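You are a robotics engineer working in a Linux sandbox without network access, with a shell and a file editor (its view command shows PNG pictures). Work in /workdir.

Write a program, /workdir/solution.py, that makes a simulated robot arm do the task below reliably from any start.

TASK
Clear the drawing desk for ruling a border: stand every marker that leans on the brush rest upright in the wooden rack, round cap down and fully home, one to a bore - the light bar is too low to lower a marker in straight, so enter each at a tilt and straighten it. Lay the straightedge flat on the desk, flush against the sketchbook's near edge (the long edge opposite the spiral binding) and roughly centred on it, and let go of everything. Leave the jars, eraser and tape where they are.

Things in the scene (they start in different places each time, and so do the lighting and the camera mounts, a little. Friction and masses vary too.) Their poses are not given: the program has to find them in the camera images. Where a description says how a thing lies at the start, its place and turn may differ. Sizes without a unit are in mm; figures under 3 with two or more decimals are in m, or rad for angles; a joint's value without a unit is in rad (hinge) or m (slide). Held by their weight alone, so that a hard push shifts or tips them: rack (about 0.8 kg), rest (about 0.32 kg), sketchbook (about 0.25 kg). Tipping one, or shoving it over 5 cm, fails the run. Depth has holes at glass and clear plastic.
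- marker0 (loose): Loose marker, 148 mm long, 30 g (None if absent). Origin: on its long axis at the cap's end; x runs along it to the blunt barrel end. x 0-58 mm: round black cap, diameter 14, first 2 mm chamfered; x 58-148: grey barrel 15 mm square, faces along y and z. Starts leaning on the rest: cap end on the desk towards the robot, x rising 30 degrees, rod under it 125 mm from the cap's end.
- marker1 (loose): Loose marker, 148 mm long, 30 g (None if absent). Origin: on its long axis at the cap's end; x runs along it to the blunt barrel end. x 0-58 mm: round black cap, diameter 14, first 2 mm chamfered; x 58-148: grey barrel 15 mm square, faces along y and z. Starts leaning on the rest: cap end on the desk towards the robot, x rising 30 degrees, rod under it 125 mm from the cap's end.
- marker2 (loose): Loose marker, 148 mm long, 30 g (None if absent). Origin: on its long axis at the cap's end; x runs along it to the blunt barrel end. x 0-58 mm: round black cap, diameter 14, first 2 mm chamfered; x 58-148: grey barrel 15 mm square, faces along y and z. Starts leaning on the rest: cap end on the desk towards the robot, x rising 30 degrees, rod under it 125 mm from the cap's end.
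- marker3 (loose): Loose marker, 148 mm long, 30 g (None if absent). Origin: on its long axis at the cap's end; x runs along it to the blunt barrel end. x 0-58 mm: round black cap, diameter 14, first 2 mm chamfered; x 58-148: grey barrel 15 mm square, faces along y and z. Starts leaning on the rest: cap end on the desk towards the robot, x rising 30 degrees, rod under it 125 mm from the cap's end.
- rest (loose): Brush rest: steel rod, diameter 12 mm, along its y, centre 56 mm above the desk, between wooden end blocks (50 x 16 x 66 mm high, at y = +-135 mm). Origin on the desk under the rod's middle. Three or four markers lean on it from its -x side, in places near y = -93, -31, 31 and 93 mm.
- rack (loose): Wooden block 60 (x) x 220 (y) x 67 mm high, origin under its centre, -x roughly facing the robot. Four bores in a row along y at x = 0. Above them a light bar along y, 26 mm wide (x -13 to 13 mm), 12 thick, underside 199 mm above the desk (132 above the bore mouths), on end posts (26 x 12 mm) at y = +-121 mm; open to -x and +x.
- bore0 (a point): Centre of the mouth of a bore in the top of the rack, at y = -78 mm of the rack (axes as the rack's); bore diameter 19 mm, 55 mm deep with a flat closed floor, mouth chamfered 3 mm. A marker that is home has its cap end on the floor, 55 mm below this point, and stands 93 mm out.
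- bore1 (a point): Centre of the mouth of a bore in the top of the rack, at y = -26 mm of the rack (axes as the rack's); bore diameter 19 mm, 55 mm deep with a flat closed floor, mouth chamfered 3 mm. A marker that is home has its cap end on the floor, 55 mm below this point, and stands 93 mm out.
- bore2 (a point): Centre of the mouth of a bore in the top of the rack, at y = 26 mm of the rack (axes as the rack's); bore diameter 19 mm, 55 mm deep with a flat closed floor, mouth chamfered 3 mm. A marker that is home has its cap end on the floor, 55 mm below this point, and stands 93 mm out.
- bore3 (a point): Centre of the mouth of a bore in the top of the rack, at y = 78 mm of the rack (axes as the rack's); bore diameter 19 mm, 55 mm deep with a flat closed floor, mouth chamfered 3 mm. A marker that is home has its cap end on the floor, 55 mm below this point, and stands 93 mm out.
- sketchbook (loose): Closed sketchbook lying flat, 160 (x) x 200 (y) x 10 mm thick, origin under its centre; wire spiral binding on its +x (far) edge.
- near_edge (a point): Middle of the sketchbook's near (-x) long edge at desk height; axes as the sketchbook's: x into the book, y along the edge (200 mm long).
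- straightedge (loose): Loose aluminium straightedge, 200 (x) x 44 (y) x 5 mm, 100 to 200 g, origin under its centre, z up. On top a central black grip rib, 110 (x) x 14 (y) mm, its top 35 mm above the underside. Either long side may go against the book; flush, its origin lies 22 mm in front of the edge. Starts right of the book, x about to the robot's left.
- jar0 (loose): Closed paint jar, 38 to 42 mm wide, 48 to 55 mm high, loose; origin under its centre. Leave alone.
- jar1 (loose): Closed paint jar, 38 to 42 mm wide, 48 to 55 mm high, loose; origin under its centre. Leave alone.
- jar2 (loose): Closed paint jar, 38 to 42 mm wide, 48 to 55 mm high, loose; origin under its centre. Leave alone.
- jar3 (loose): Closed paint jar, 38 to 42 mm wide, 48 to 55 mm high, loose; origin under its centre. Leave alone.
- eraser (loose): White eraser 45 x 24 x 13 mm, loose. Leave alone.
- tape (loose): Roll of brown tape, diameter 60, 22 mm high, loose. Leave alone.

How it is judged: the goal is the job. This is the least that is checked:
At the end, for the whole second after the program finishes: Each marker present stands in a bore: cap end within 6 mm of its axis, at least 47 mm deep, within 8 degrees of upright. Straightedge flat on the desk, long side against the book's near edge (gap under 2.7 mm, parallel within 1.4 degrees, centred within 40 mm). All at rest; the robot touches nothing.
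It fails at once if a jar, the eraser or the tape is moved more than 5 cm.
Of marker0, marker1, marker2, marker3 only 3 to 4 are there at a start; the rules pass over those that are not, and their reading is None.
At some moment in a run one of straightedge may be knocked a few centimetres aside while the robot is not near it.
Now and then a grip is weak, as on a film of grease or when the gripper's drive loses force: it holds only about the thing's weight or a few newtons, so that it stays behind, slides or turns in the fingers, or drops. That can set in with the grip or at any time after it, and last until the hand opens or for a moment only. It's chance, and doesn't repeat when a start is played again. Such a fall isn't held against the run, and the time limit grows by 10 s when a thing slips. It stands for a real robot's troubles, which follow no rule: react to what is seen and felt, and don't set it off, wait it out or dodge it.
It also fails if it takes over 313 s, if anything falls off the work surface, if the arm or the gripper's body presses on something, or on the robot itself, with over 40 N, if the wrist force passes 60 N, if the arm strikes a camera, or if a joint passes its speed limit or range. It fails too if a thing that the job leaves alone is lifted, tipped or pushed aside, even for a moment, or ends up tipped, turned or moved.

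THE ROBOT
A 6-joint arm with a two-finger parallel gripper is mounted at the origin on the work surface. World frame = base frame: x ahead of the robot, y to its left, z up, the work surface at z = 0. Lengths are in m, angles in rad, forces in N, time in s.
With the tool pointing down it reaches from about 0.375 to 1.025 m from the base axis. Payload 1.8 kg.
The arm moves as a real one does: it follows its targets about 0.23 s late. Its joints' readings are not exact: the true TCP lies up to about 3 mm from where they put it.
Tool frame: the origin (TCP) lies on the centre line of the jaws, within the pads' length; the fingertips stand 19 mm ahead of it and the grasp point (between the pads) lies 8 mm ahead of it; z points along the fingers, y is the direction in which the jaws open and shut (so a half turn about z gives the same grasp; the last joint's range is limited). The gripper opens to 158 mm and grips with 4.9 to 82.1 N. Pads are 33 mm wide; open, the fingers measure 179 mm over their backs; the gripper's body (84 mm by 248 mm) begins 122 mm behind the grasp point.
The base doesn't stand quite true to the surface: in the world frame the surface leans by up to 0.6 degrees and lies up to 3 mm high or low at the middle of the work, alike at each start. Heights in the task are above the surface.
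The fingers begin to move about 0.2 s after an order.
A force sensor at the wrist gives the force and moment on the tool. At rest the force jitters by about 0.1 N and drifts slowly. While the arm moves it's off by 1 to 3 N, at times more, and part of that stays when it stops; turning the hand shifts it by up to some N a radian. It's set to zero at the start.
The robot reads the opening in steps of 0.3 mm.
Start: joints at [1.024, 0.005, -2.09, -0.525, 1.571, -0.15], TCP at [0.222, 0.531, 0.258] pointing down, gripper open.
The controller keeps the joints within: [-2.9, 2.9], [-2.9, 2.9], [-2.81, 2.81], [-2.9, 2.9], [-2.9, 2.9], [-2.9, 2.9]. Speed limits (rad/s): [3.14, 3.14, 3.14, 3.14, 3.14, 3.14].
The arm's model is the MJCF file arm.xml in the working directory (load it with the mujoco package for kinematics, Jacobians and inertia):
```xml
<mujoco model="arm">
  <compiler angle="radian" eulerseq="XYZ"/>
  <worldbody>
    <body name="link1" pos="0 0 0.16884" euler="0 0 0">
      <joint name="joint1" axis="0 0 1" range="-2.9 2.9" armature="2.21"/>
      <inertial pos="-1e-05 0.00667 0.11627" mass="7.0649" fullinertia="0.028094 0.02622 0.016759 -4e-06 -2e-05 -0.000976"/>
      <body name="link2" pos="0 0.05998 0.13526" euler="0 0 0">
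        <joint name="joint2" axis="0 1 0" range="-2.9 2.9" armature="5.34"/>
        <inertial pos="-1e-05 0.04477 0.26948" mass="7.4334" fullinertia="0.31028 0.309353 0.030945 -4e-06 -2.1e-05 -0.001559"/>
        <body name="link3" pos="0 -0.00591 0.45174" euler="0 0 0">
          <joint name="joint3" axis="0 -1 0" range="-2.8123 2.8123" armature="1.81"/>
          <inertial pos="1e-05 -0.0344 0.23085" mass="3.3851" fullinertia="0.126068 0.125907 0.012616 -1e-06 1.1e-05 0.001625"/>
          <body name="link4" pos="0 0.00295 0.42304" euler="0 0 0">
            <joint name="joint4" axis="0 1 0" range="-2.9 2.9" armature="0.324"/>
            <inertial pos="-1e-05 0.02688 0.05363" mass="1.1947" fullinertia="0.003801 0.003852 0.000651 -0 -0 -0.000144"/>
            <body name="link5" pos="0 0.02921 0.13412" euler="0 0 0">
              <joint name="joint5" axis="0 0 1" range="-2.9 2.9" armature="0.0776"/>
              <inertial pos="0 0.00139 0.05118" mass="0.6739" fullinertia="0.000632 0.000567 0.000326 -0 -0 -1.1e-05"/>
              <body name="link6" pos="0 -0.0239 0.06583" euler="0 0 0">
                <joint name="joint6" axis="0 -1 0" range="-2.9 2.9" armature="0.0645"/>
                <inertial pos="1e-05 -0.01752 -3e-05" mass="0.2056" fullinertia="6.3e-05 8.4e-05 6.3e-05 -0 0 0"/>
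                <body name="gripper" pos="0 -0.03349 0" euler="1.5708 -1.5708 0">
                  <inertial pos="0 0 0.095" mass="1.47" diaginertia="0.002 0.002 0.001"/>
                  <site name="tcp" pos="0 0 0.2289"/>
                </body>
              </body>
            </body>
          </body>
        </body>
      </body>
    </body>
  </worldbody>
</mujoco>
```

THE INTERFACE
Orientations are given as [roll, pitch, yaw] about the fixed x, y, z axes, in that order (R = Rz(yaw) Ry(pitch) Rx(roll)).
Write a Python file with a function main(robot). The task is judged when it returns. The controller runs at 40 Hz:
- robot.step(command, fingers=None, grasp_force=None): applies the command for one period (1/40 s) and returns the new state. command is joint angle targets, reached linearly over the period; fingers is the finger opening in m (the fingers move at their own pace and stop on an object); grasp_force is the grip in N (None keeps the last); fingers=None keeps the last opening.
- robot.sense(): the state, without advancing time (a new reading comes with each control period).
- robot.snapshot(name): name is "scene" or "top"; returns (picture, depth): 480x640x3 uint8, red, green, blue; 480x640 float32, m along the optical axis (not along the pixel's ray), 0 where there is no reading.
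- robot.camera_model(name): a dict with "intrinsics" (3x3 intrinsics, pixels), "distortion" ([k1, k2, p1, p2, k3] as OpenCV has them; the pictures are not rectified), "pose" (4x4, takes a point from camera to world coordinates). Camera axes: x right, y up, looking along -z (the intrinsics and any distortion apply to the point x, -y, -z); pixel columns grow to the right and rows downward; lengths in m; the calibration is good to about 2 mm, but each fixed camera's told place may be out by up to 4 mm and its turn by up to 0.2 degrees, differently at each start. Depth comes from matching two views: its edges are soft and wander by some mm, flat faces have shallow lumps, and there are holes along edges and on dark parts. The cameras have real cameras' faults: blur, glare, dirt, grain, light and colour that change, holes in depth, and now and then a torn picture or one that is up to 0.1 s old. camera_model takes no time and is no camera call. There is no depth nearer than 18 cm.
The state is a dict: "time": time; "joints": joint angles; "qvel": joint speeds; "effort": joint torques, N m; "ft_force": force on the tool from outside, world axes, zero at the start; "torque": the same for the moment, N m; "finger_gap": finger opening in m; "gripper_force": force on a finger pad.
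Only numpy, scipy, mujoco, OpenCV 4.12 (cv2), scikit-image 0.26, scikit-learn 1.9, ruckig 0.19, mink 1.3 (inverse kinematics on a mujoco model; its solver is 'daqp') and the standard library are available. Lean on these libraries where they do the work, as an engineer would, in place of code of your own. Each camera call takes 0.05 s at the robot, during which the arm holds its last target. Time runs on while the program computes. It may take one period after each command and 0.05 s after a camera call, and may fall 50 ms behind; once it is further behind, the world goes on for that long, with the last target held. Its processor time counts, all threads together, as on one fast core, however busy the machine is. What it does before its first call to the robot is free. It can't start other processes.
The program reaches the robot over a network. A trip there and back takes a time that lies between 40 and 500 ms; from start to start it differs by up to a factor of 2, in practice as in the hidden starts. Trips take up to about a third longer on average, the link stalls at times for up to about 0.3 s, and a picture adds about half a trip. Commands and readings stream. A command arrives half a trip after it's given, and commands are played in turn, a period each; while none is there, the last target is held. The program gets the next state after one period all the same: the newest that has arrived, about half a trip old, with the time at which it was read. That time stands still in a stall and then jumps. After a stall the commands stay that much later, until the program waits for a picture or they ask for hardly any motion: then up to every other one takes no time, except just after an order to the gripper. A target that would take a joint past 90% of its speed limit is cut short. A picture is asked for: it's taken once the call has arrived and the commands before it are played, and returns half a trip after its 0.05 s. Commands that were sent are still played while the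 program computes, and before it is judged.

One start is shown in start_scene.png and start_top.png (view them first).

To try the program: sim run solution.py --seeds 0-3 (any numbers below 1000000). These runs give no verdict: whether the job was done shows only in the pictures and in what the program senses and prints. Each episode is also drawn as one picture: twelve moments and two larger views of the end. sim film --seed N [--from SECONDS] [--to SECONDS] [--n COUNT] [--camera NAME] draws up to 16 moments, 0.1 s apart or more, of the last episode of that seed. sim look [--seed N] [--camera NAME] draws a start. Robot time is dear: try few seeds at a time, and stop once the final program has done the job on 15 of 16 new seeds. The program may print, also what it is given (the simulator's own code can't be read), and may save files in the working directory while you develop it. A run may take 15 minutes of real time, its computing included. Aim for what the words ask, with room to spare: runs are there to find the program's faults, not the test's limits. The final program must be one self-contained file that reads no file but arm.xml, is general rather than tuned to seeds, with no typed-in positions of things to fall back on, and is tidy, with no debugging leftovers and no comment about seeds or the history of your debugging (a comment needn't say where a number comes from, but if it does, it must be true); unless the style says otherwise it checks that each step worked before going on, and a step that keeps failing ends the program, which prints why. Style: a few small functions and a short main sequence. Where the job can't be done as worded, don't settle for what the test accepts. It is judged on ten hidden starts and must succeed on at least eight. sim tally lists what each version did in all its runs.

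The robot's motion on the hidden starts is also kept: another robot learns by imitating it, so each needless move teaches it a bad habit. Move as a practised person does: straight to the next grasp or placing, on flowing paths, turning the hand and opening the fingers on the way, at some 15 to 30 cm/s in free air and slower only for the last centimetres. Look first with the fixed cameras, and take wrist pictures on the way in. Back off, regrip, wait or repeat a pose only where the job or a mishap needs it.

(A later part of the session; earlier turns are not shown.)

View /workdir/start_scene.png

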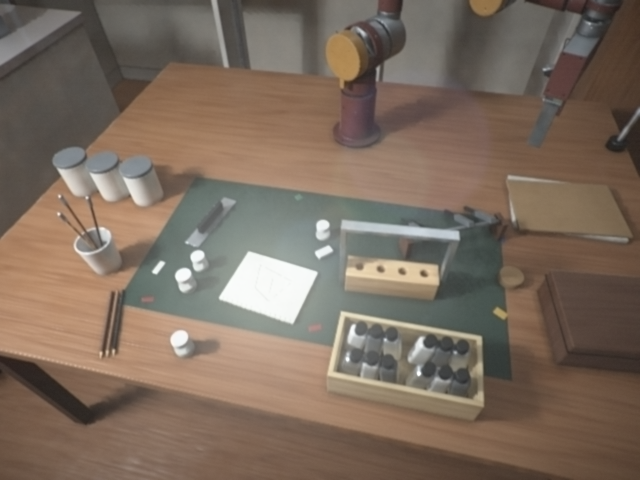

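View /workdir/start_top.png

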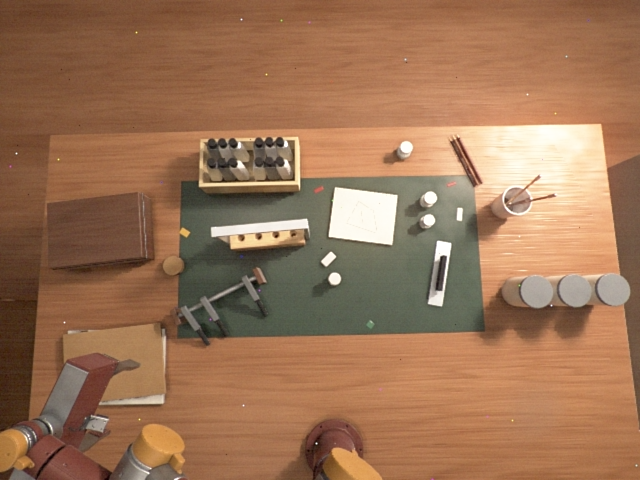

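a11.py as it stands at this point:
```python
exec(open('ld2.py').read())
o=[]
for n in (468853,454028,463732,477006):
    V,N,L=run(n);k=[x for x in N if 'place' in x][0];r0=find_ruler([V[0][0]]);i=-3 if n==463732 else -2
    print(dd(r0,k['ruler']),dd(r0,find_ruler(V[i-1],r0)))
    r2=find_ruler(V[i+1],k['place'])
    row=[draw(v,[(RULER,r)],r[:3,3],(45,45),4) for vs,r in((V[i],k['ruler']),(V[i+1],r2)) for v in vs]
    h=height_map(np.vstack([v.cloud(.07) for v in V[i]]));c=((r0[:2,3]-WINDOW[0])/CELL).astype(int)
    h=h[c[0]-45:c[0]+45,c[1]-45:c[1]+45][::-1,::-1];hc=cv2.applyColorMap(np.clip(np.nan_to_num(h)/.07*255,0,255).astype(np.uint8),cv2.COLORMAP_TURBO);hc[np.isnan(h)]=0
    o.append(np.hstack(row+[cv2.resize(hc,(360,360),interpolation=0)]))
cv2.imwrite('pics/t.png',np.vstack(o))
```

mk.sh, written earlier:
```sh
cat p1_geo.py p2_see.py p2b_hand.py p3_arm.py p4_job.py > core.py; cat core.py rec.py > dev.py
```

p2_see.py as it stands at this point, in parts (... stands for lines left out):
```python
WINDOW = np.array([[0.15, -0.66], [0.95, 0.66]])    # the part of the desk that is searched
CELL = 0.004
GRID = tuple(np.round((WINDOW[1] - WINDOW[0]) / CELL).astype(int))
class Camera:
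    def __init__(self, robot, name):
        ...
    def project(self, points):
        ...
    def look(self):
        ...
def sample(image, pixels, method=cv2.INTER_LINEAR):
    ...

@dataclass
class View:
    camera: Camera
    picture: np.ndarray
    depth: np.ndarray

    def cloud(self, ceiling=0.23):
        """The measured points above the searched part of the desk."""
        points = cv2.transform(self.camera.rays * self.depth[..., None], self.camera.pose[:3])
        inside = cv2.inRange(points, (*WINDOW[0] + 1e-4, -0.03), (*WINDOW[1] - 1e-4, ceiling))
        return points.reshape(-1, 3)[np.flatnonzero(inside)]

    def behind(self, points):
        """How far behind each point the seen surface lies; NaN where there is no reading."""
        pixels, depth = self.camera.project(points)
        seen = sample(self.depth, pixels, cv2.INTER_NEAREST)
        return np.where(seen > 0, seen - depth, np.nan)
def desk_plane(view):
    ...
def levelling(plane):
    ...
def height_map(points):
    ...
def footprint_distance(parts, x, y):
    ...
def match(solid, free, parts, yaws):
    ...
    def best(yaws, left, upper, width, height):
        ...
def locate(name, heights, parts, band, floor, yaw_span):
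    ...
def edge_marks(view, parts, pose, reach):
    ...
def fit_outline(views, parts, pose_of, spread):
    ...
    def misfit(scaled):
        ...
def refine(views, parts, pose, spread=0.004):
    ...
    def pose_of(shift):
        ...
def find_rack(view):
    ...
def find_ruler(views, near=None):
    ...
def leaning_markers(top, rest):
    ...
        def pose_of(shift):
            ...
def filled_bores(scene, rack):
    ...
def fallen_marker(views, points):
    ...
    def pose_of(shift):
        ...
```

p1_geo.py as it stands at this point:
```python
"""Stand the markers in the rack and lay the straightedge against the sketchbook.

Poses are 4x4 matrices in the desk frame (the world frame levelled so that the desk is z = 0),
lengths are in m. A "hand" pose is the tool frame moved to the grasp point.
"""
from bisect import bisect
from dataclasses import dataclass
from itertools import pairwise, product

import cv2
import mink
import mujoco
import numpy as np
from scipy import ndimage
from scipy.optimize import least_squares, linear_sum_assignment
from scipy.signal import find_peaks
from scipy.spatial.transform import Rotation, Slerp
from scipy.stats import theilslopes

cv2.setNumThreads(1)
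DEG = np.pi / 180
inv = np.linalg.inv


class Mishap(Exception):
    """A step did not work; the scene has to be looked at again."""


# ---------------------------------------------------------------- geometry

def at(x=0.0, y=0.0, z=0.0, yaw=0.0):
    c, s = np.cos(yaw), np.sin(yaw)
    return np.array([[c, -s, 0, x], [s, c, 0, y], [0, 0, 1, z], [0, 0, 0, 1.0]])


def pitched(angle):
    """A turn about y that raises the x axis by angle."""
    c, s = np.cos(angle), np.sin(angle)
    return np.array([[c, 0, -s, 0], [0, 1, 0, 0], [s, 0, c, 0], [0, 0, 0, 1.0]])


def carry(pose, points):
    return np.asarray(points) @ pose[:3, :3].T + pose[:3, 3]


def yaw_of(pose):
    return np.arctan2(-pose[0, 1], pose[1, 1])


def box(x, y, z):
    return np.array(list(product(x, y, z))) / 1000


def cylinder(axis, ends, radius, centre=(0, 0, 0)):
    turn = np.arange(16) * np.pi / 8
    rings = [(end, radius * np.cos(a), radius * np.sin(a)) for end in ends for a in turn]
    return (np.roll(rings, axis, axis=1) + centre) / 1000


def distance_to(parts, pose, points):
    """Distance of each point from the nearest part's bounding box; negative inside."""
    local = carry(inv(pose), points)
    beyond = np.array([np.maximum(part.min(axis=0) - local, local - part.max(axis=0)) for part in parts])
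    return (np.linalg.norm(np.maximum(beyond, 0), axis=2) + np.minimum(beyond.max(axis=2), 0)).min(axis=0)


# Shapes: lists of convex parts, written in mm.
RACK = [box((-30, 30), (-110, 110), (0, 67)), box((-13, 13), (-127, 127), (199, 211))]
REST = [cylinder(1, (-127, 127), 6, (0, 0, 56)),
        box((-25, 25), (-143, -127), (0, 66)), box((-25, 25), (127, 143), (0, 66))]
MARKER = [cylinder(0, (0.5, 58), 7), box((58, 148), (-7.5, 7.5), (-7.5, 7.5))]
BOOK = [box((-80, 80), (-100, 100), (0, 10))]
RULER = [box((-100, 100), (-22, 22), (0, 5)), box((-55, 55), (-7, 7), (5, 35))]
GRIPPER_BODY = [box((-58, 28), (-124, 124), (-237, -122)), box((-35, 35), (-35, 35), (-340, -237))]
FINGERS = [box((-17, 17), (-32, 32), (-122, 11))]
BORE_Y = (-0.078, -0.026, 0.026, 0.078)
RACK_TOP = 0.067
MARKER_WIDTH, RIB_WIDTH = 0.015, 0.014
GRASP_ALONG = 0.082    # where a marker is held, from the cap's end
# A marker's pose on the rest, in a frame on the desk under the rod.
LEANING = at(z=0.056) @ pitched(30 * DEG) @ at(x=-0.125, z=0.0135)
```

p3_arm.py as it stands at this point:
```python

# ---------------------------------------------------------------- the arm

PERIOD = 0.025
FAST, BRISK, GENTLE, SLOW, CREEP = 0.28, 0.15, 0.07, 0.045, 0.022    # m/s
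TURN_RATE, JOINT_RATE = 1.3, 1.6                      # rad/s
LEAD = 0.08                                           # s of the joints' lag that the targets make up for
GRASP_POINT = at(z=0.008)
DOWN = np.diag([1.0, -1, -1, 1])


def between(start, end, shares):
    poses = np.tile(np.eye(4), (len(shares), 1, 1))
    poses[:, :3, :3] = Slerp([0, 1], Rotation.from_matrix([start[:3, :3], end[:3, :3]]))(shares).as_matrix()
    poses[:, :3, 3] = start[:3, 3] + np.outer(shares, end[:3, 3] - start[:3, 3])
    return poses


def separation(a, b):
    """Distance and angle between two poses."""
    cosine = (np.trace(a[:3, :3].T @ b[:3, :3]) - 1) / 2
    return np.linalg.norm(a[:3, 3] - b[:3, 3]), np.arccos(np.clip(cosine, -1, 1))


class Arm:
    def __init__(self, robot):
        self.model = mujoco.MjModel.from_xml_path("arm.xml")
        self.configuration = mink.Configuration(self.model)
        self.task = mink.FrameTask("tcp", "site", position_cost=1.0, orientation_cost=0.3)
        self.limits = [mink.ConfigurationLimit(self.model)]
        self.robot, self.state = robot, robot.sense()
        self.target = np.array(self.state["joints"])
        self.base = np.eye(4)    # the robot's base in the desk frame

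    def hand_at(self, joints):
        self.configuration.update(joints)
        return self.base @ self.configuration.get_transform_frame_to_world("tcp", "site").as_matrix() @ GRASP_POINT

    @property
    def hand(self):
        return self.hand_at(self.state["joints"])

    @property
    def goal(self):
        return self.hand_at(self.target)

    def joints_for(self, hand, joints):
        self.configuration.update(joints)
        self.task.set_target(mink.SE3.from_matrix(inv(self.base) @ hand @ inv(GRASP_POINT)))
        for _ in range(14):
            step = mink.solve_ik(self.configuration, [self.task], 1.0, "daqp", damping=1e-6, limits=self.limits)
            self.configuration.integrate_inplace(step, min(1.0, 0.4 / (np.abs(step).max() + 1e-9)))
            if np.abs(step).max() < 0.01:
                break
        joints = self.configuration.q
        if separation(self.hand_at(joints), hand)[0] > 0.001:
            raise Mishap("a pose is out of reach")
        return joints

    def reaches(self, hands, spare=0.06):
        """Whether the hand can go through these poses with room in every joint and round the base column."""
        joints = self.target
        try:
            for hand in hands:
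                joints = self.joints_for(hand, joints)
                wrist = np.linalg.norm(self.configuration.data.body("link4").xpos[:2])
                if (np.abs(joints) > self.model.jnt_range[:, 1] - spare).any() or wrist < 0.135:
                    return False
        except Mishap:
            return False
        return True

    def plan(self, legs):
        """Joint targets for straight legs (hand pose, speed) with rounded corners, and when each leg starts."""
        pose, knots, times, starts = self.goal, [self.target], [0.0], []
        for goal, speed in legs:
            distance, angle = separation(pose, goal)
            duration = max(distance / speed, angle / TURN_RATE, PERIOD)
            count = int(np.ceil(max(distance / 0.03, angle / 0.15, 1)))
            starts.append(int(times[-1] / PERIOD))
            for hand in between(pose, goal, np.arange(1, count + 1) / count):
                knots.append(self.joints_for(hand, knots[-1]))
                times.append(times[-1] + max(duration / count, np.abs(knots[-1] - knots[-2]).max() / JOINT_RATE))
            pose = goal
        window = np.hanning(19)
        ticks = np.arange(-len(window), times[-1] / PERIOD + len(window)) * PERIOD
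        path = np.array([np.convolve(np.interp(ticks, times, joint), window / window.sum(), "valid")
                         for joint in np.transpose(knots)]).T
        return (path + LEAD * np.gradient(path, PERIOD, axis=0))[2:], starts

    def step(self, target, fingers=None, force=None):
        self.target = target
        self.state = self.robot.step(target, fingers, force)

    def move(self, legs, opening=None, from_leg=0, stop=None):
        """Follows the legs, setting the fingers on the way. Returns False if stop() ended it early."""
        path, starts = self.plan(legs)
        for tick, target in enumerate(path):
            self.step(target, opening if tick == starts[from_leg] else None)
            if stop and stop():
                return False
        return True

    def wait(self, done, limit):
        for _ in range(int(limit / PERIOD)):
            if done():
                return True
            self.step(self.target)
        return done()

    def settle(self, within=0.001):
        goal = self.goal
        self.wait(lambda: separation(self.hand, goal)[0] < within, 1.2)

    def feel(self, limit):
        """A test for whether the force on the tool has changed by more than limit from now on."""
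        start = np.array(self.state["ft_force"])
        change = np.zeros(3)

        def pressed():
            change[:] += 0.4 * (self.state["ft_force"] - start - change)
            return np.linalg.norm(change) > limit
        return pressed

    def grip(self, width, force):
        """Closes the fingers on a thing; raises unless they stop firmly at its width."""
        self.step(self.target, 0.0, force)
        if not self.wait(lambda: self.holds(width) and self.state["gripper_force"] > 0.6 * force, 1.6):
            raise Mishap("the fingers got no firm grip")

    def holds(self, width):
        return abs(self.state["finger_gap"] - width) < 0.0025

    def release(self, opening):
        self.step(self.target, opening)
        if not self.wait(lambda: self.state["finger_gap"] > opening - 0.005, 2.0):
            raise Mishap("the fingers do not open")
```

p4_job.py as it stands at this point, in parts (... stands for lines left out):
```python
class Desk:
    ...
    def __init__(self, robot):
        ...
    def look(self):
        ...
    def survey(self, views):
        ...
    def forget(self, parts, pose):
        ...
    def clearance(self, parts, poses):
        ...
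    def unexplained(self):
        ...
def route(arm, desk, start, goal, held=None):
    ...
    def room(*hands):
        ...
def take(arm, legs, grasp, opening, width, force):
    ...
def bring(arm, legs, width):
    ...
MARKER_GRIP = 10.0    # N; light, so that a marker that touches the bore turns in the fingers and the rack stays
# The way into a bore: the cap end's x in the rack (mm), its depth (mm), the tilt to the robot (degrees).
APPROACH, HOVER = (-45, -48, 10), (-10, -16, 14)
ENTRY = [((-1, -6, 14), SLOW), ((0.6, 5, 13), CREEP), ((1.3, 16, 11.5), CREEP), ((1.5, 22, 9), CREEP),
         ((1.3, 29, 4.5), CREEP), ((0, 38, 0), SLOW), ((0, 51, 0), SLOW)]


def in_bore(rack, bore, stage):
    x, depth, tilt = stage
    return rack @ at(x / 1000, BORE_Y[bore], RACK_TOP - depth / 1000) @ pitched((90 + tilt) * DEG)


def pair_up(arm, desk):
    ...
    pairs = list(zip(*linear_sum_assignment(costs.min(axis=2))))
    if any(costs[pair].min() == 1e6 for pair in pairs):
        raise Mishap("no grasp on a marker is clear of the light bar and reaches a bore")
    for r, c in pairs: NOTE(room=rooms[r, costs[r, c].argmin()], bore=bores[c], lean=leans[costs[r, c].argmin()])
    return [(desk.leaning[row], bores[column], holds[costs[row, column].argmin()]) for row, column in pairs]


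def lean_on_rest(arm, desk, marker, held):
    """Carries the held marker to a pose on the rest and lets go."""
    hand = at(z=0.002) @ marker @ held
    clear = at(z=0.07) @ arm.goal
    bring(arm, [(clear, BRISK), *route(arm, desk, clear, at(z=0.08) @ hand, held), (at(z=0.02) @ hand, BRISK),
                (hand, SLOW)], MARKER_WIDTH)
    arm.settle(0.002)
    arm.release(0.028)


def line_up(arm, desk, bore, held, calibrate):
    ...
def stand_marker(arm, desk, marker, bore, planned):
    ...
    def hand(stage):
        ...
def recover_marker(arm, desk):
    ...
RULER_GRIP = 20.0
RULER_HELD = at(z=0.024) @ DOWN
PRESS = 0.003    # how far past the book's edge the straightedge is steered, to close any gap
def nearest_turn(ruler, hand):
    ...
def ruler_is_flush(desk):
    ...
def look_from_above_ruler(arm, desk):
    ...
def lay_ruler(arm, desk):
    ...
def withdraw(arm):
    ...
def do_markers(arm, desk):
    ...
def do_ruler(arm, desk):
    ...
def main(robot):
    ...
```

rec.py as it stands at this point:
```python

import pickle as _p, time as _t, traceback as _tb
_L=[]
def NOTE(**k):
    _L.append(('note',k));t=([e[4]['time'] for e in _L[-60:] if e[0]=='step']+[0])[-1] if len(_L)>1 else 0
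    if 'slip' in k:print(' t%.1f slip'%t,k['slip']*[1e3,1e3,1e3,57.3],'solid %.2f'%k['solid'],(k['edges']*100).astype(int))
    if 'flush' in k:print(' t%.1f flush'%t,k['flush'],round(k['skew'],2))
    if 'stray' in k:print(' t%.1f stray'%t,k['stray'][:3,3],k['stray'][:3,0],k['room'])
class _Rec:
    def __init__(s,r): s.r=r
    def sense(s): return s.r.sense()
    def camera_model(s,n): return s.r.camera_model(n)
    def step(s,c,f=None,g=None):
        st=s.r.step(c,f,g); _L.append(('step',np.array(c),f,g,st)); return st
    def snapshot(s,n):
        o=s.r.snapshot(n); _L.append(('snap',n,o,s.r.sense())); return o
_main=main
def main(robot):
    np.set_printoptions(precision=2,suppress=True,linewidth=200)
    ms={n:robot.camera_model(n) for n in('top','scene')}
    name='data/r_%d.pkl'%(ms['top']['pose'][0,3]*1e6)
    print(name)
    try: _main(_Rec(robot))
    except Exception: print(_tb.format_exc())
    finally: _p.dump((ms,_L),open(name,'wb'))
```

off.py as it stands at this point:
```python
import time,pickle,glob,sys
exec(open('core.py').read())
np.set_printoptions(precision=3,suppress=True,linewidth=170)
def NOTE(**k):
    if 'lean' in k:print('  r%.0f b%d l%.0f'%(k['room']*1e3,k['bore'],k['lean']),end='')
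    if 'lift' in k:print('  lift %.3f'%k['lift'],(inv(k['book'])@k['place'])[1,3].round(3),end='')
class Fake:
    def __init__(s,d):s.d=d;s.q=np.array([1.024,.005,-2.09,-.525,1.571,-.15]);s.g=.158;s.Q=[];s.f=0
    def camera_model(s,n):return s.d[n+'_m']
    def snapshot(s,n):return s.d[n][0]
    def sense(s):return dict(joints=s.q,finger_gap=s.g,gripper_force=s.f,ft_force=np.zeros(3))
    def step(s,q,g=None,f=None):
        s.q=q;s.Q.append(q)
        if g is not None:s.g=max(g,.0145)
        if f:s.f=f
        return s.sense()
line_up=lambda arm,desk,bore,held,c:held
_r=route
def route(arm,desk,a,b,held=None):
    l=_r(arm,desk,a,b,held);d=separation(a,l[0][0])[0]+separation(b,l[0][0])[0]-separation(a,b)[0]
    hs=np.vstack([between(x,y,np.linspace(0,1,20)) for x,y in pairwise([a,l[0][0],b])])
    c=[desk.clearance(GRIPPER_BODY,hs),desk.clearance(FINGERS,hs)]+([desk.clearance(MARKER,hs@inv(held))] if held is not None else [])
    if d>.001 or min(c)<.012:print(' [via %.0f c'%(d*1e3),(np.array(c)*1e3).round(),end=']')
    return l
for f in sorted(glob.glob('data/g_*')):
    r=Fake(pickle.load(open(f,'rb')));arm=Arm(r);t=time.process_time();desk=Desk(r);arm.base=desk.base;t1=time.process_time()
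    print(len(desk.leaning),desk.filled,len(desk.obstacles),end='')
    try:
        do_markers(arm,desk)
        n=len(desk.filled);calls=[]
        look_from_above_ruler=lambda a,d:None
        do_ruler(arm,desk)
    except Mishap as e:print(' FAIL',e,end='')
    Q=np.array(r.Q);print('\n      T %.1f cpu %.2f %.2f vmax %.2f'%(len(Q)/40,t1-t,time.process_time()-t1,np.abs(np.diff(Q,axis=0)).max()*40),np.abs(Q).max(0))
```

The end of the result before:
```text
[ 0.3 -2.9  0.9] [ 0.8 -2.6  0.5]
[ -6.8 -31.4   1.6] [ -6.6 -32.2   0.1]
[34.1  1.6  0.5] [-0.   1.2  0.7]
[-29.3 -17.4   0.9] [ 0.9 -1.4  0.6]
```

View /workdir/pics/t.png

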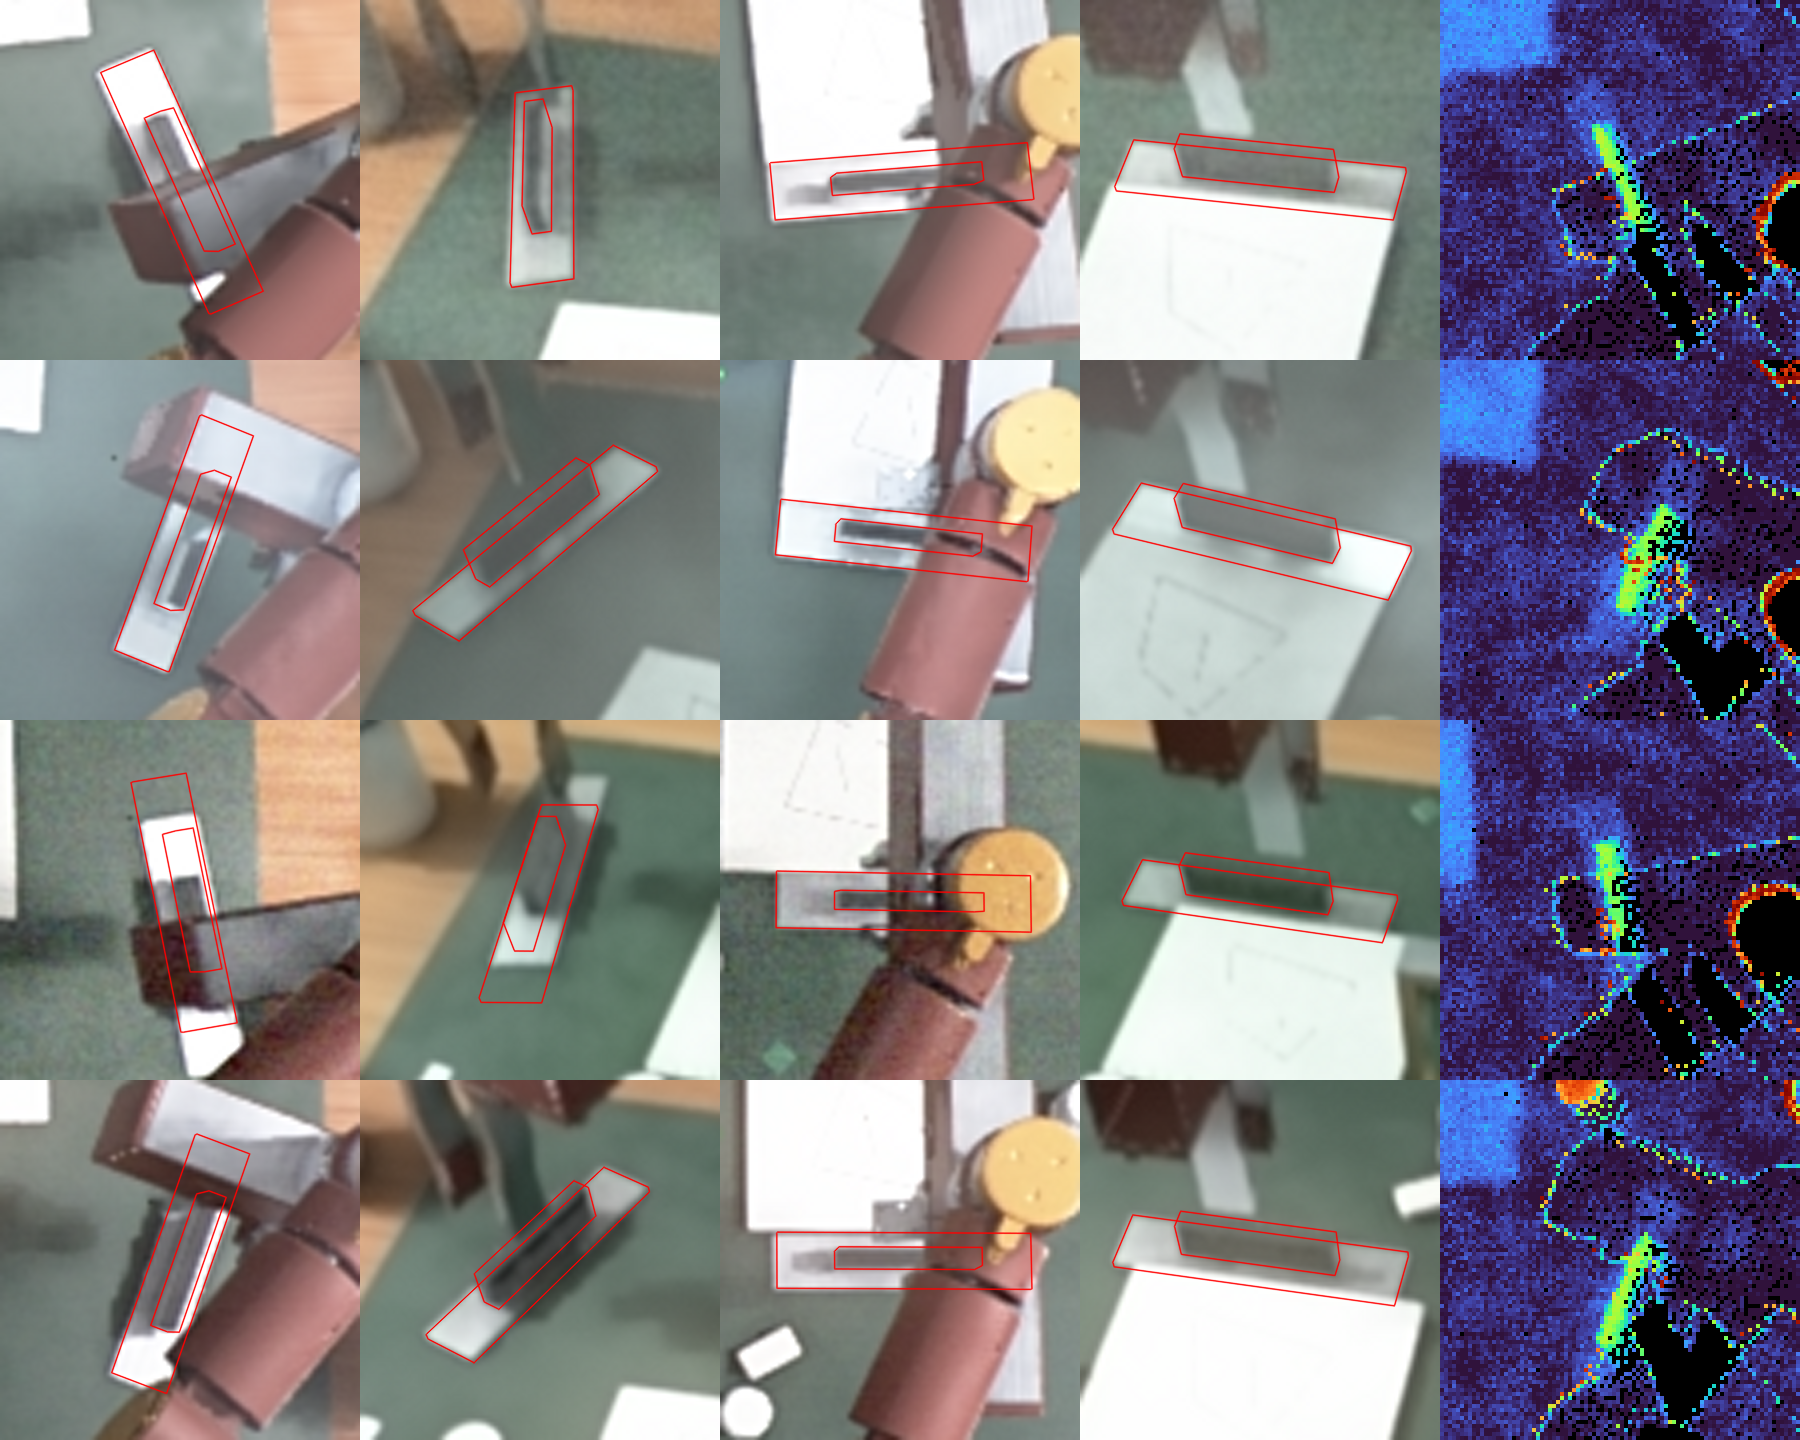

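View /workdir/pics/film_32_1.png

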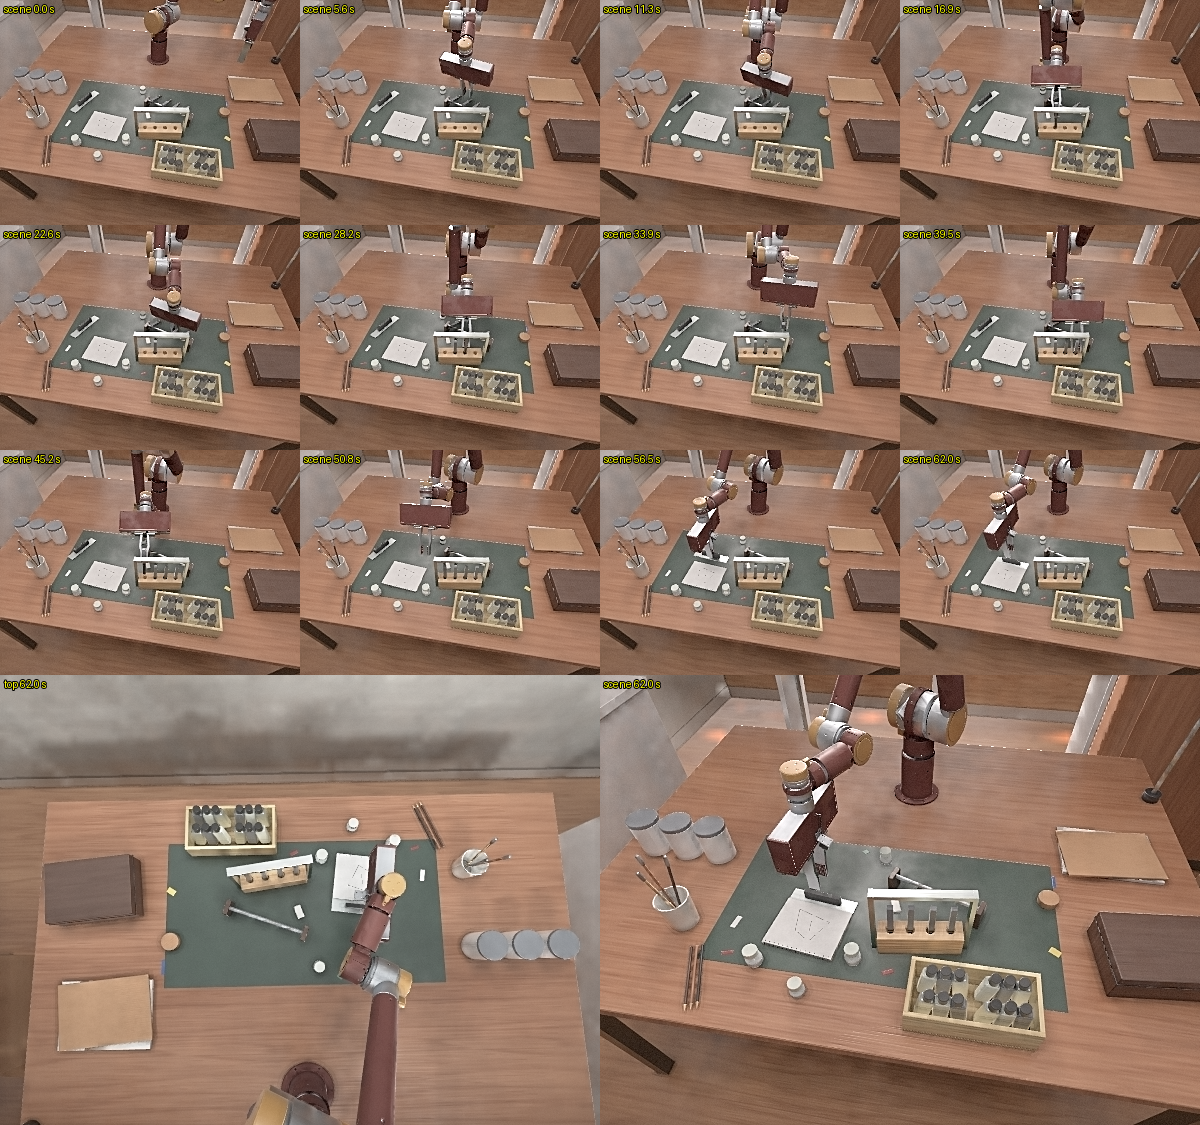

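```bash
cd /workdir; python - <<'E'
s=open('p2_see.py').read()
s=s.replace('''    def cloud(self, ceiling=0.23):
        """The measured points above the searched part of the desk."""
        points = cv2.transform(self.camera.rays * self.depth[..., None], self.camera.pose[:3])
''','''    def cloud(self, ceiling=0.23):
        """The measured points above the searched part of the desk, less those smeared off a nearer edge."""
        nearest = cv2.erode(np.where(self.depth > 0, self.depth, 9), np.ones((5, 5)))
        depth = np.where(self.depth < nearest + 0.07, self.depth, 0)
        points = cv2.transform(self.camera.rays * depth[..., None], self.camera.pose[:3])
''')
open('p2_see.py','w').write(s)

s=open('p3_arm.py').read()
s=s.replace('''in the desk frame
''','''in the desk frame
        self.way_out = []        # the leg that takes the fingers off what they last held or went for
''')
s=s.replace("starts.append(int(times[-1] / PERIOD))","starts.append(int(times[-1] / PERIOD) + len(SMOOTHING) // 2)")
s=s.replace("        window = np.hanning(19)\n","").replace("np.arange(-len(window), times[-1] / PERIOD + len(window))","np.arange(-len(SMOOTHING), times[-1] / PERIOD + len(SMOOTHING))").replace("window / window.sum()","SMOOTHING")
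s=s.replace("GRASP_POINT = at","SMOOTHING = np.hanning(19) / np.hanning(19).sum()\nGRASP_POINT = at")
a=s.index("    def move(");b=s.index("    def wait(")
s=s[:a]+'''    def move(self, legs, opening=None, force=None, from_leg=1, stop=None):
        """Follows the legs, setting the fingers on the way. Returns False if stop() ended it early."""
        path, starts = self.plan(legs)
        self.way_out = []
        for tick, target in enumerate(path):
            if starts[from_leg:from_leg + 1] == [tick]:
                self.step(target, opening, force)
            else:
                self.step(target)
            if stop and stop():
                return False
        return True

'''+s[b:]
s=s.replace('''        self.step(self.target, opening)
''','''        self.step(self.target, opening)
        self.way_out = [(self.goal @ at(z=-0.07), BRISK)]
''').replace("the leg that takes the fingers off what they last held or went for","the leg that takes the fingers off what they have just let go")
open('p3_arm.py','w').write(s)

s=open('p4_job.py').read()
s=s[:s.index("def take(")]+'''def travel(arm, desk, goal):
    """Legs that take the empty hand from where it is to goal."""
    return arm.way_out + route(arm, desk, arm.way_out[0][0] if arm.way_out else arm.goal, goal)


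def take(arm, legs, grasp, opening, width, force):
    """Follows the legs to above a grasp, comes straight down and closes the fingers."""
    legs = legs + [(at(z=0.03) @ grasp, BRISK), (grasp, GENTLE)]
    if not arm.move(legs, opening, stop=arm.feel(12)):
        arm.move([(at(z=0.03) @ arm.hand, BRISK)])
        raise Mishap("the hand met something on its way to a grasp")
    arm.settle(0.0015)
    arm.grip(width, force)


def bring(arm, legs, width, **fingers):
    """Carries the held thing along the legs."""
    if not arm.move(legs, stop=lambda: not arm.holds(width), **fingers):
        raise Mishap("what the hand carried slipped out of the fingers")


def let_go(arm):
    """Opens the fingers a little after a mishap."""
    arm.release(max(arm.state["finger_gap"], 0.028))


# ---------------------------------------------------------------- the markers

MARKER_GRIP = 10.0    # N; light, so that a marker that touches the bore turns in the fingers and the rack stays
# Stages on the way into a bore: the cap end's x in the rack (mm), its depth (mm), the tilt to the robot (degrees).
APPROACH, HOVER, UPRIGHT = (-45, -48, 10), (-10, -16, 14), (0, 38, 0)
ENTRY = [((-1, -6, 14), SLOW), ((0.6, 5, 13), CREEP), ((1.3, 16, 11.5), CREEP), ((1.5, 22, 9), CREEP),
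         ((1.3, 29, 4.5), CREEP), (UPRIGHT, SLOW), ((0, 52, 0), SLOW)]


'''+s[s.index("def in_bore("):s.index("def lean_on_rest(")]+'''def free_place(desk):
    """A marker's pose on the rest, clear of the others and if possible of the end blocks."""
    taken = [(inv(desk.rest) @ other)[1, 3] for other in desk.leaning]
    y = max((0.031, -0.031, 0.088, -0.088), key=lambda y: min([0.045] + [abs(y - other) for other in taken]))
    return desk.rest @ at(y=y) @ LEANING


def lean_on_rest(arm, desk, held, clear):
    """Carries the held marker to the rest by way of a clear pose and lets go of it there."""
    hands = [at(z=z) @ free_place(desk) @ held for z in (0.002, 0.012, 0.024, 0.04)]
    hand = max(hands, key=lambda hand: min(desk.clearance(GRIPPER_BODY + FINGERS, [hand]), 0.002))
    bring(arm, [(clear, BRISK), *route(arm, desk, clear, at(z=0.085) @ hand, held),
                (at(z=0.02) @ hand, BRISK), (hand, SLOW)], MARKER_WIDTH)
    arm.settle(0.002)
    arm.release(0.028)


def sight_marker(arm, desk, held):
    """Looks at the marker over a bore. Returns the hand's pose on it, or None if it is not seen."""
    arm.settle()
    desk.views = desk.look()
    desk.rack = refine(desk.views, RACK, desk.rack, 0.002)
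    arm.base = at(*hand_error(desk.views, arm.hand)) @ arm.base
    seen = held_marker(*desk.views, arm.hand @ inv(held))
    NOTE(line=arm.hand @ inv(held), seen=seen, rack=desk.rack, base=arm.base, cams=[c.pose for c in desk.cameras])
    return None if seen is None else inv(seen) @ arm.hand


def can_enter(arm, desk, bore, held):
    """Whether a marker that is held like this can be stood in the bore."""
    hover, upright = (in_bore(desk.rack, bore, stage) @ held for stage in (HOVER, UPRIGHT))
    return arm.reaches([hover], 0.002) and desk.clearance(GRIPPER_BODY + FINGERS, [hover, upright]) > 0.001


def enter(arm, desk, bore, held):
    """Puts the marker in at a tilt, straightens it and lowers it. If it catches, returns the legs back out."""
    lowest = 1000 * held[0, 3] - 25    # keeps the fingertips above the rack
    stages = [((x, min(depth, lowest), tilt), speed) for (x, depth, tilt), speed in ENTRY]
    legs = [(in_bore(desk.rack, bore, stage) @ held, speed) for stage, speed in stages]
    finished = arm.move(legs, stop=arm.feel(4.0))
    depth = 1000 * (RACK_TOP - (arm.hand @ inv(held))[2, 3])
    if finished or depth > UPRIGHT[1]:
        return None
    print(f"a marker caught at {depth:.0f} mm on its way into a bore")
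    passed = [(pose, SLOW) for (pose, _), (stage, _) in zip(legs, stages) if stage[1] < depth]
    return passed[::-1]


def stand_marker(arm, desk, marker, bore, held):
    """Takes a marker from the rest and stands it in a bore."""
    grasp = marker @ held
    spare = 0.109 - abs((inv(desk.rest) @ grasp)[1, 3])    # between a closed finger and the rest's end block
    desk.leaning = [other for other in desk.leaning if other is not marker]
    desk.forget(MARKER, marker)
    take(arm, travel(arm, desk, at(z=0.08) @ grasp), grasp,
         MARKER_WIDTH + np.clip(spare, 0.009, 0.02), MARKER_WIDTH, MARKER_GRIP)

    lifted, approach = at(z=0.085) @ grasp, in_bore(desk.rack, bore, APPROACH) @ held
    legs = [(at(z=0.02) @ grasp, BRISK), (lifted, FAST), *route(arm, desk, lifted, approach, held)]
    for _ in range(5):
        bring(arm, legs + [(in_bore(desk.rack, bore, HOVER) @ held, BRISK)], MARKER_WIDTH)
        seen = sight_marker(arm, desk, held)
        if seen is None:
            break
        slip, held, legs = separation(inv(seen), inv(held))[0], seen, []
        if not can_enter(arm, desk, bore, held):
            break
        if slip < 0.011 and (legs := enter(arm, desk, bore, held)) is None:
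            arm.settle(0.002)
            arm.release(0.031)
            desk.filled.append(bore)
            return
    arm.move((legs or []) + [(arm.goal, BRISK)]) if False else None
    lean_on_rest(arm, desk, held, at(z=0.015) @ approach)
    raise Mishap("a marker could not be put in and went back on the rest")


def stray_grasps(desk, marker):
    """Grasps on a fallen marker (hand pose, hand's pose on the marker once shut, opening), best first."""
    options = []
    for along, skew, pitch, flip in product((82, 70, 100, 120), (0, -25, 25), (0, -20, 20), (0, 180)):
        grip = at(z=0.008 + 0.00025 * abs(pitch)) @ pitched(pitch * DEG) @ at(yaw=flip * DEG) @ DOWN
        grasp = marker @ at(x=along / 1000, yaw=skew * DEG) @ grip
        half = 14 + 0.4 * abs(skew)
        pads = [box((-17, 17), (side * half, side * (half + 10)), (-60, 11)) for side in (-1, 1)]
        room = min(desk.clearance(GRIPPER_BODY, [grasp, at(z=0.04) @ grasp]) - 0.012,
                   desk.clearance(pads, [grasp, at(z=0.02) @ grasp]), 0.006)
        awkward = abs(along - 82) / 40 + abs(skew) / 25 + abs(pitch) / 20
        if room > -0.008:
            options.append((room - 0.001 * awkward, grasp, at(x=along / 1000) @ grip, half / 500))
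    NOTE(rooms=sorted(o[0] for o in options))
    return [option[1:] for option in sorted(options, key=lambda option: -option[0])]


def recover_marker(arm, desk):
    """Picks up a marker that has fallen and leans it on the rest again."""
    marker = fallen_marker(desk.views, desk.unexplained())
    desk.forget(MARKER, marker)
    NOTE(stray=marker, room=0)
    for grasp, held, opening in stray_grasps(desk, marker):
        above, place = at(z=0.09) @ grasp, free_place(desk) @ held
        if arm.reaches([*between(arm.goal, grasp, [0.5, 1]), *between(grasp, place, [0.5, 1])]):
            NOTE(grasp=grasp, held=held)
            take(arm, travel(arm, desk, above), grasp, opening, MARKER_WIDTH, 2 * MARKER_GRIP)
            lean_on_rest(arm, desk, held, above)
            return
    raise Mishap("a fallen marker lies where the hand cannot get at it")


def stand_markers(arm, desk):
    # An inner marker goes first: the outer ones leave the fingers too little room until the hand has been sighted.
    for job in sorted(pair_up(arm, desk), key=lambda job: abs((inv(desk.rest) @ job[0])[1, 3])):
        stand_marker(arm, desk, *job)


# ---------------------------------------------------------------- the straightedge

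RULER_GRIP, SLIDING_GRIP = 20.0, 7.0    # N; the light grip lets it settle flat on the desk
RULER_HELD = at(z=0.024) @ DOWN
RULER_OPENING = 0.044
FLUSH_X = -0.102    # the straightedge's origin in the book's frame
PRESS = 0.003       # how far past the book's edge it is steered, to close any gap


def nearest_turn(ruler, hand):
    """The hand's pose on the straightedge, the way round that takes less turning."""
    return min((ruler @ at(yaw=yaw) @ RULER_HELD for yaw in (0, np.pi)), key=lambda pose: separation(pose, hand)[1])


def ruler_is_flush(desk):
    pose = inv(desk.book) @ desk.ruler
    NOTE(flush=pose[:3, 3] * 1000 + (102, 0, 0), skew=pose[0, 0] / DEG, book2=desk.book)
    return (abs(pose[0, 3] - FLUSH_X) < 0.004 and abs(pose[1, 3]) < 0.033 and pose[2, 3] < 0.001
            and abs(pose[0, 0]) < 2 * DEG)


def lay_ruler(arm, desk):
    """Takes the straightedge from under the hand, sets it down before the book and slides it flush."""
    grasp = nearest_turn(desk.ruler, arm.goal)
    desk.forget(RULER, desk.ruler)
    places = [desk.book @ at(FLUSH_X, y, yaw=np.pi / 2) for y in (0, -0.01, 0.01, -0.02, 0.02)]
    place = max(places, key=lambda pose: min(desk.clearance([box((-100, 100), (-8, 32), (0, 60))], [pose]), 0.008))
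    flush, inward = nearest_turn(place, grasp), desk.book[:3, 0]
    before = at(*-0.01 * inward) @ flush
    passed = np.any([distance_to([box((-115, 115), (-37, 37), (0, 100))], hand @ inv(RULER_HELD), desk.obstacles) < 0
                     for hand in between(grasp, before, np.linspace(0, 0.9, 12))], axis=0)
    lift = at(z=desk.obstacles[passed, 2].max(initial=0.01) + 0.02)
    NOTE(place=place, book=desk.book, ruler=desk.ruler, lift=lift[2, 3], base=arm.base)

    take(arm, [(at(z=0.065) @ grasp, BRISK)], grasp, RULER_OPENING, RIB_WIDTH, RULER_GRIP)
    bring(arm, [(lift @ grasp, BRISK), (lift @ before, FAST), (at(z=0.006) @ before, GENTLE),
                (at(z=0.001) @ before, SLOW), (at(*PRESS * inward, 0) @ at(z=0.0005) @ flush, CREEP)],
          RIB_WIDTH, opening=0.0, force=SLIDING_GRIP, from_leg=2)
    arm.settle()
    arm.release(RULER_OPENING)
    desk.ruler = place


def place_ruler(arm, desk):
    """Lays the straightedge; the looks from above it also check the markers and the result."""
    desk.forget(RULER, desk.ruler)
    desk.ruler = find_ruler(desk.views, desk.ruler)
    arm.move(travel(arm, desk, at(z=0.11) @ nearest_turn(desk.ruler, DOWN)), RULER_OPENING)
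    for _ in range(5):
        arm.settle(0.006)
        desk.views = _, scene = desk.look()
        if len(filled_bores(scene, desk.rack)) < len(desk.first_markers):
            raise Mishap("a marker is not in its bore")
        desk.ruler = find_ruler(desk.views, desk.ruler)
        desk.book = refine(desk.views, BOOK, desk.book)
        if ruler_is_flush(desk):
            return
        try:
            lay_ruler(arm, desk)
        except Mishap as mishap:
            print(f"straightedge: {mishap}")
            let_go(arm)
        arm.move([(at(z=0.09) @ arm.goal, BRISK)])
    raise Mishap("the straightedge does not stay against the book")


# ---------------------------------------------------------------- the job

def first_look(robot):
    for _ in range(3):
        try:
            return Desk(robot)
        except Mishap as mishap:
            print(mishap)
    return None


def look_again(arm, desk, aside):
    """Takes the arm out of the cameras' way and finds everything anew."""
    if separation(arm.goal, aside)[0] > 0.03:
        let_go(arm)
        arm.move(travel(arm, desk, aside))
        arm.settle(0.01)
    desk.survey(desk.look())


def main(robot):
    arm = Arm(robot)
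    desk = first_look(robot)
    if desk is None:
        print("Giving up: the desk could not be made out.")
        return
    arm.base = desk.base
    aside = arm.goal
    tries = Counter()    # by how many markers were in the rack
    while tries[len(desk.filled)] < 7:
        try:
            if tries:
                look_again(arm, desk, aside)
            if len(desk.filled) + len(desk.leaning) < len(desk.first_markers):
                recover_marker(arm, desk)
            else:
                stand_markers(arm, desk)
                place_ruler(arm, desk)
                print("Done: the markers are in the rack and the straightedge lies against the book.")
                return
        except Mishap as mishap:
            print(mishap)
        tries[len(desk.filled)] += 1
    print("Giving up: the step above keeps failing.")
'''
s=s.replace('''    arm.move((legs or []) + [(arm.goal, BRISK)]) if False else None
''','''    if legs:
        bring(arm, legs, MARKER_WIDTH)
''').replace("at(*PRESS * inward, 0) @ at(z=0.0005)","at(*PRESS * inward) @ at(z=0.0005)")
open('p4_job.py','w').write(s)
s=open('p1_geo.py').read().replace("from dataclasses","from collections import Counter\nfrom dataclasses");open('p1_geo.py','w').write(s)
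s=open('rec.py').read()
s=s.replace("t=([e[4]['time'] for e in _L[-60:] if e[0]=='step']+[0])[-1] if len(_L)>1 else 0","t=([0]+[e[4]['time'] for e in _L[-60:] if e[0]=='step'])[-1]")
s=s.replace("round(k['skew'],2))","round(k['skew'],2),'book moved',[(inv(e[1]['book'])@k['book2'])[:2,3]*1000 for e in _L if e[0]=='note' and 'place' in e[1]][-1:])\n    if 'rooms' in k:print('  rooms',len(k['rooms']),np.array(k['rooms'][-3:])*1000)\n    if 'grasp' in k:print('  grasp',k['held'][:3,3]*1000,k['grasp'][:3,2])")
s=s.replace("    def __init__(s,r): s.r=r","    def __init__(s,r): s.r=r;s.n=0;s.k=0;s.rng=np.random.default_rng(int(_t.time()*1e3)+int(r.camera_model('top')['pose'][0,3]*1e6));s.t0=None")
s=s.replace("        st=s.r.step(c,f,g);",'''        s.n+=1
        if INJECT:
            if f==0 and g==MARKER_GRIP:
                s.k+=1
                if s.k in INJECT[0]: s.t0=s.n+int(s.rng.uniform(*INJECT[1])*40);s.dur=int(s.rng.choice(INJECT[2]));print('inject in',(s.t0-s.n)/40,s.dur)
            if s.t0 and s.n==s.t0:f=INJECT[3]
            if s.t0 and s.n==s.t0+s.dur:f=0.0
        st=s.r.step(c,f,g);''').replace("_L=[]","_L=[];INJECT=None")
open('rec.py','w').write(s)
s=open('off.py').read().replace("line_up=lambda arm,desk,bore,held,c:held","sight_marker=lambda arm,desk,held:held").replace("do_markers(","stand_markers(").replace("look_from_above_ruler=lambda a,d:None\n        do_ruler(arm,desk)","_f=filled_bores;filled_bores=lambda *a:[0]*4;_g=ruler_is_flush;it=iter([0,1]);ruler_is_flush=lambda d:next(it)\n        place_ruler(arm,desk);filled_bores=_f")
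open('off.py','w').write(s)
E
sh mk.sh; OPENBLAS_NUM_THREADS=1 python off.py; python a11.py
```

```text
3 [] 9151  r41 b0 l18  r44 b1 l18  r47 b2 l18 [via 7 c [50. 23.]]  lift 0.039 0.0
      T 33.3 cpu 0.30 0.30 vmax 1.79 [1.024 0.959 2.512 2.674 1.755 1.155]
4 [] 9640  r42 b0 l18  r28 b1 l18  r26 b2 l18  r25 b3 l18  lift 0.041 -0.01
      T 42.3 cpu 0.30 0.35 vmax 1.80 [1.024 0.945 2.519 2.661 1.749 2.129]
3 [] 9120  r50 b1 l18  r50 b2 l18  r50 b3 l18 [via 28 c [50. 21.]] [via 10 c [50. 25. 36.]]  lift 0.034 0.0
      T 33.1 cpu 0.28 0.33 vmax 1.79 [1.024 0.95  2.54  2.699 1.785 2.203]
4 [] 9175  r50 b0 l18  r49 b1 l18  r41 b2 l18  r40 b3 l18 [via 19 c [50. 27. 34.]]  lift 0.034 -0.0
      T 41.1 cpu 0.30 0.33 vmax 1.79 [1.024 0.958 2.531 2.656 1.879 1.24 ]
4 [] 9413  r27 b0 l18  r23 b1 l16  r23 b2 l16  r23 b3 l16  lift 0.040 0.0
      T 42.6 cpu 0.29 0.31 vmax 1.80 [1.024 1.004 2.604 2.826 1.886 0.912]
3 [] 9318  r50 b1 l18  r50 b2 l18  r50 b3 l18 [via 2 c [50. 20.]] [via 7 c [50. 27. 24.]]  lift 0.036 0.0
      T 33.1 cpu 0.29 0.30 vmax 1.79 [1.024 0.953 2.516 2.678 1.758 0.806]
3 [] 9240  r33 b1 l22  r38 b2 l22  r50 b3 l22 [via 9 c [50. 23.]] [via 33 c [50. 27. 38.]] [via 31 c [43. 28.]] [via 7 c [50. 23. 35.]] [via 49 c [41.  8.]] [via 80 c [50. 20. 39.]]  lift 0.040 0.0
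      T 34.2 cpu 0.30 0.53 vmax 1.78 [1.024 0.934 2.723 2.816 1.878 0.908]
3 [] 9435  r25 b1 l18  r27 b2 l18  r27 b3 l18  lift 0.037 0.0 FAIL the straightedge is not to be seen
      T 33.9 cpu 0.29 0.30 vmax 1.78 [1.024 0.948 2.64  2.629 1.795 2.48 ]
3 [0, 0, 0, 0] 9127  r50 b1 l18  r50 b2 l18  r50 b3 l18  lift 0.038 0.0
      T 33.7 cpu 0.30 0.27 vmax 1.67 [1.024 0.958 2.678 2.654 1.805 2.045]
4 [0, 0, 0, 0] 9514  r29 b1 l20  r43 b2 l20  r45 b3 l18 [via 5 c [50. 27. 22.]]  lift 0.038 0.0
      T 33.5 cpu 0.31 0.32 vmax 1.80 [1.024 0.987 2.696 2.832 1.779 2.103]
3 [0, 0, 0, 0] 9321  r31 b1 l18  r29 b2 l18  r30 b3 l18  lift 0.032 0.0
      T 34.5 cpu 0.29 0.30 vmax 1.80 [1.024 0.985 2.639 2.834 1.731 1.077]
3 [0, 0, 0, 0] 9037  r30 b1 l18  r49 b2 l18  r50 b3 l18 [via 11 c [50. 27. 35.]]  lift 0.039 0.0 FAIL the straightedge is not to be seen
      T 33.2 cpu 0.30 0.26 vmax 1.79 [1.024 0.953 2.581 2.687 1.787 2.407]
4 [0, 0, 0, 0] 9345  r50 b1 l18  r50 b2 l18  r50 b3 l18 [via 15 c [50. 27. 39.]] [via 5 c [50. 27. 20.]]  lift 0.039 0.0
      T 33.1 cpu 0.27 0.31 vmax 1.80 [1.024 0.96  2.588 2.713 1.764 2.094]
4 [0, 0, 0, 0] 9468  r36 b1 l18  r50 b2 l18  r30 b3 l18 [via 4 c [50. 27. 22.]] FAIL a marker could not be put in and went back on the rest
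      T 24.8 cpu 0.29 0.17 vmax 1.80 [1.024 0.976 2.682 2.79  1.62  0.337]
3 [0, 0, 0, 0] 9358  r50 b1 l18  r50 b2 l18  r50 b3 l18 [via 12 c [50. 27. 39.]]  lift 0.038 0.0
      T 33.8 cpu 0.26 0.28 vmax 1.80 [1.024 0.991 2.631 2.811 1.988 2.333]
4 [0, 0, 0, 0] 9542  r50 b1 l18  r50 b2 l18  r50 b3 l18  lift 0.037 0.0
      T 33.5 cpu 0.28 0.29 vmax 1.80 [1.024 0.974 2.673 2.783 1.76  0.894]
[ 0.3 -2.9  0.9] [ 0.8 -2.6  0.5]
[ -6.8 -31.4   1.6] [ -6.6 -32.2   0.1]
[34.1  1.6  0.5] [-0.   1.2  0.7]
[-29.3 -17.4   0.9] [ 0.9 -1.4  0.6]
```

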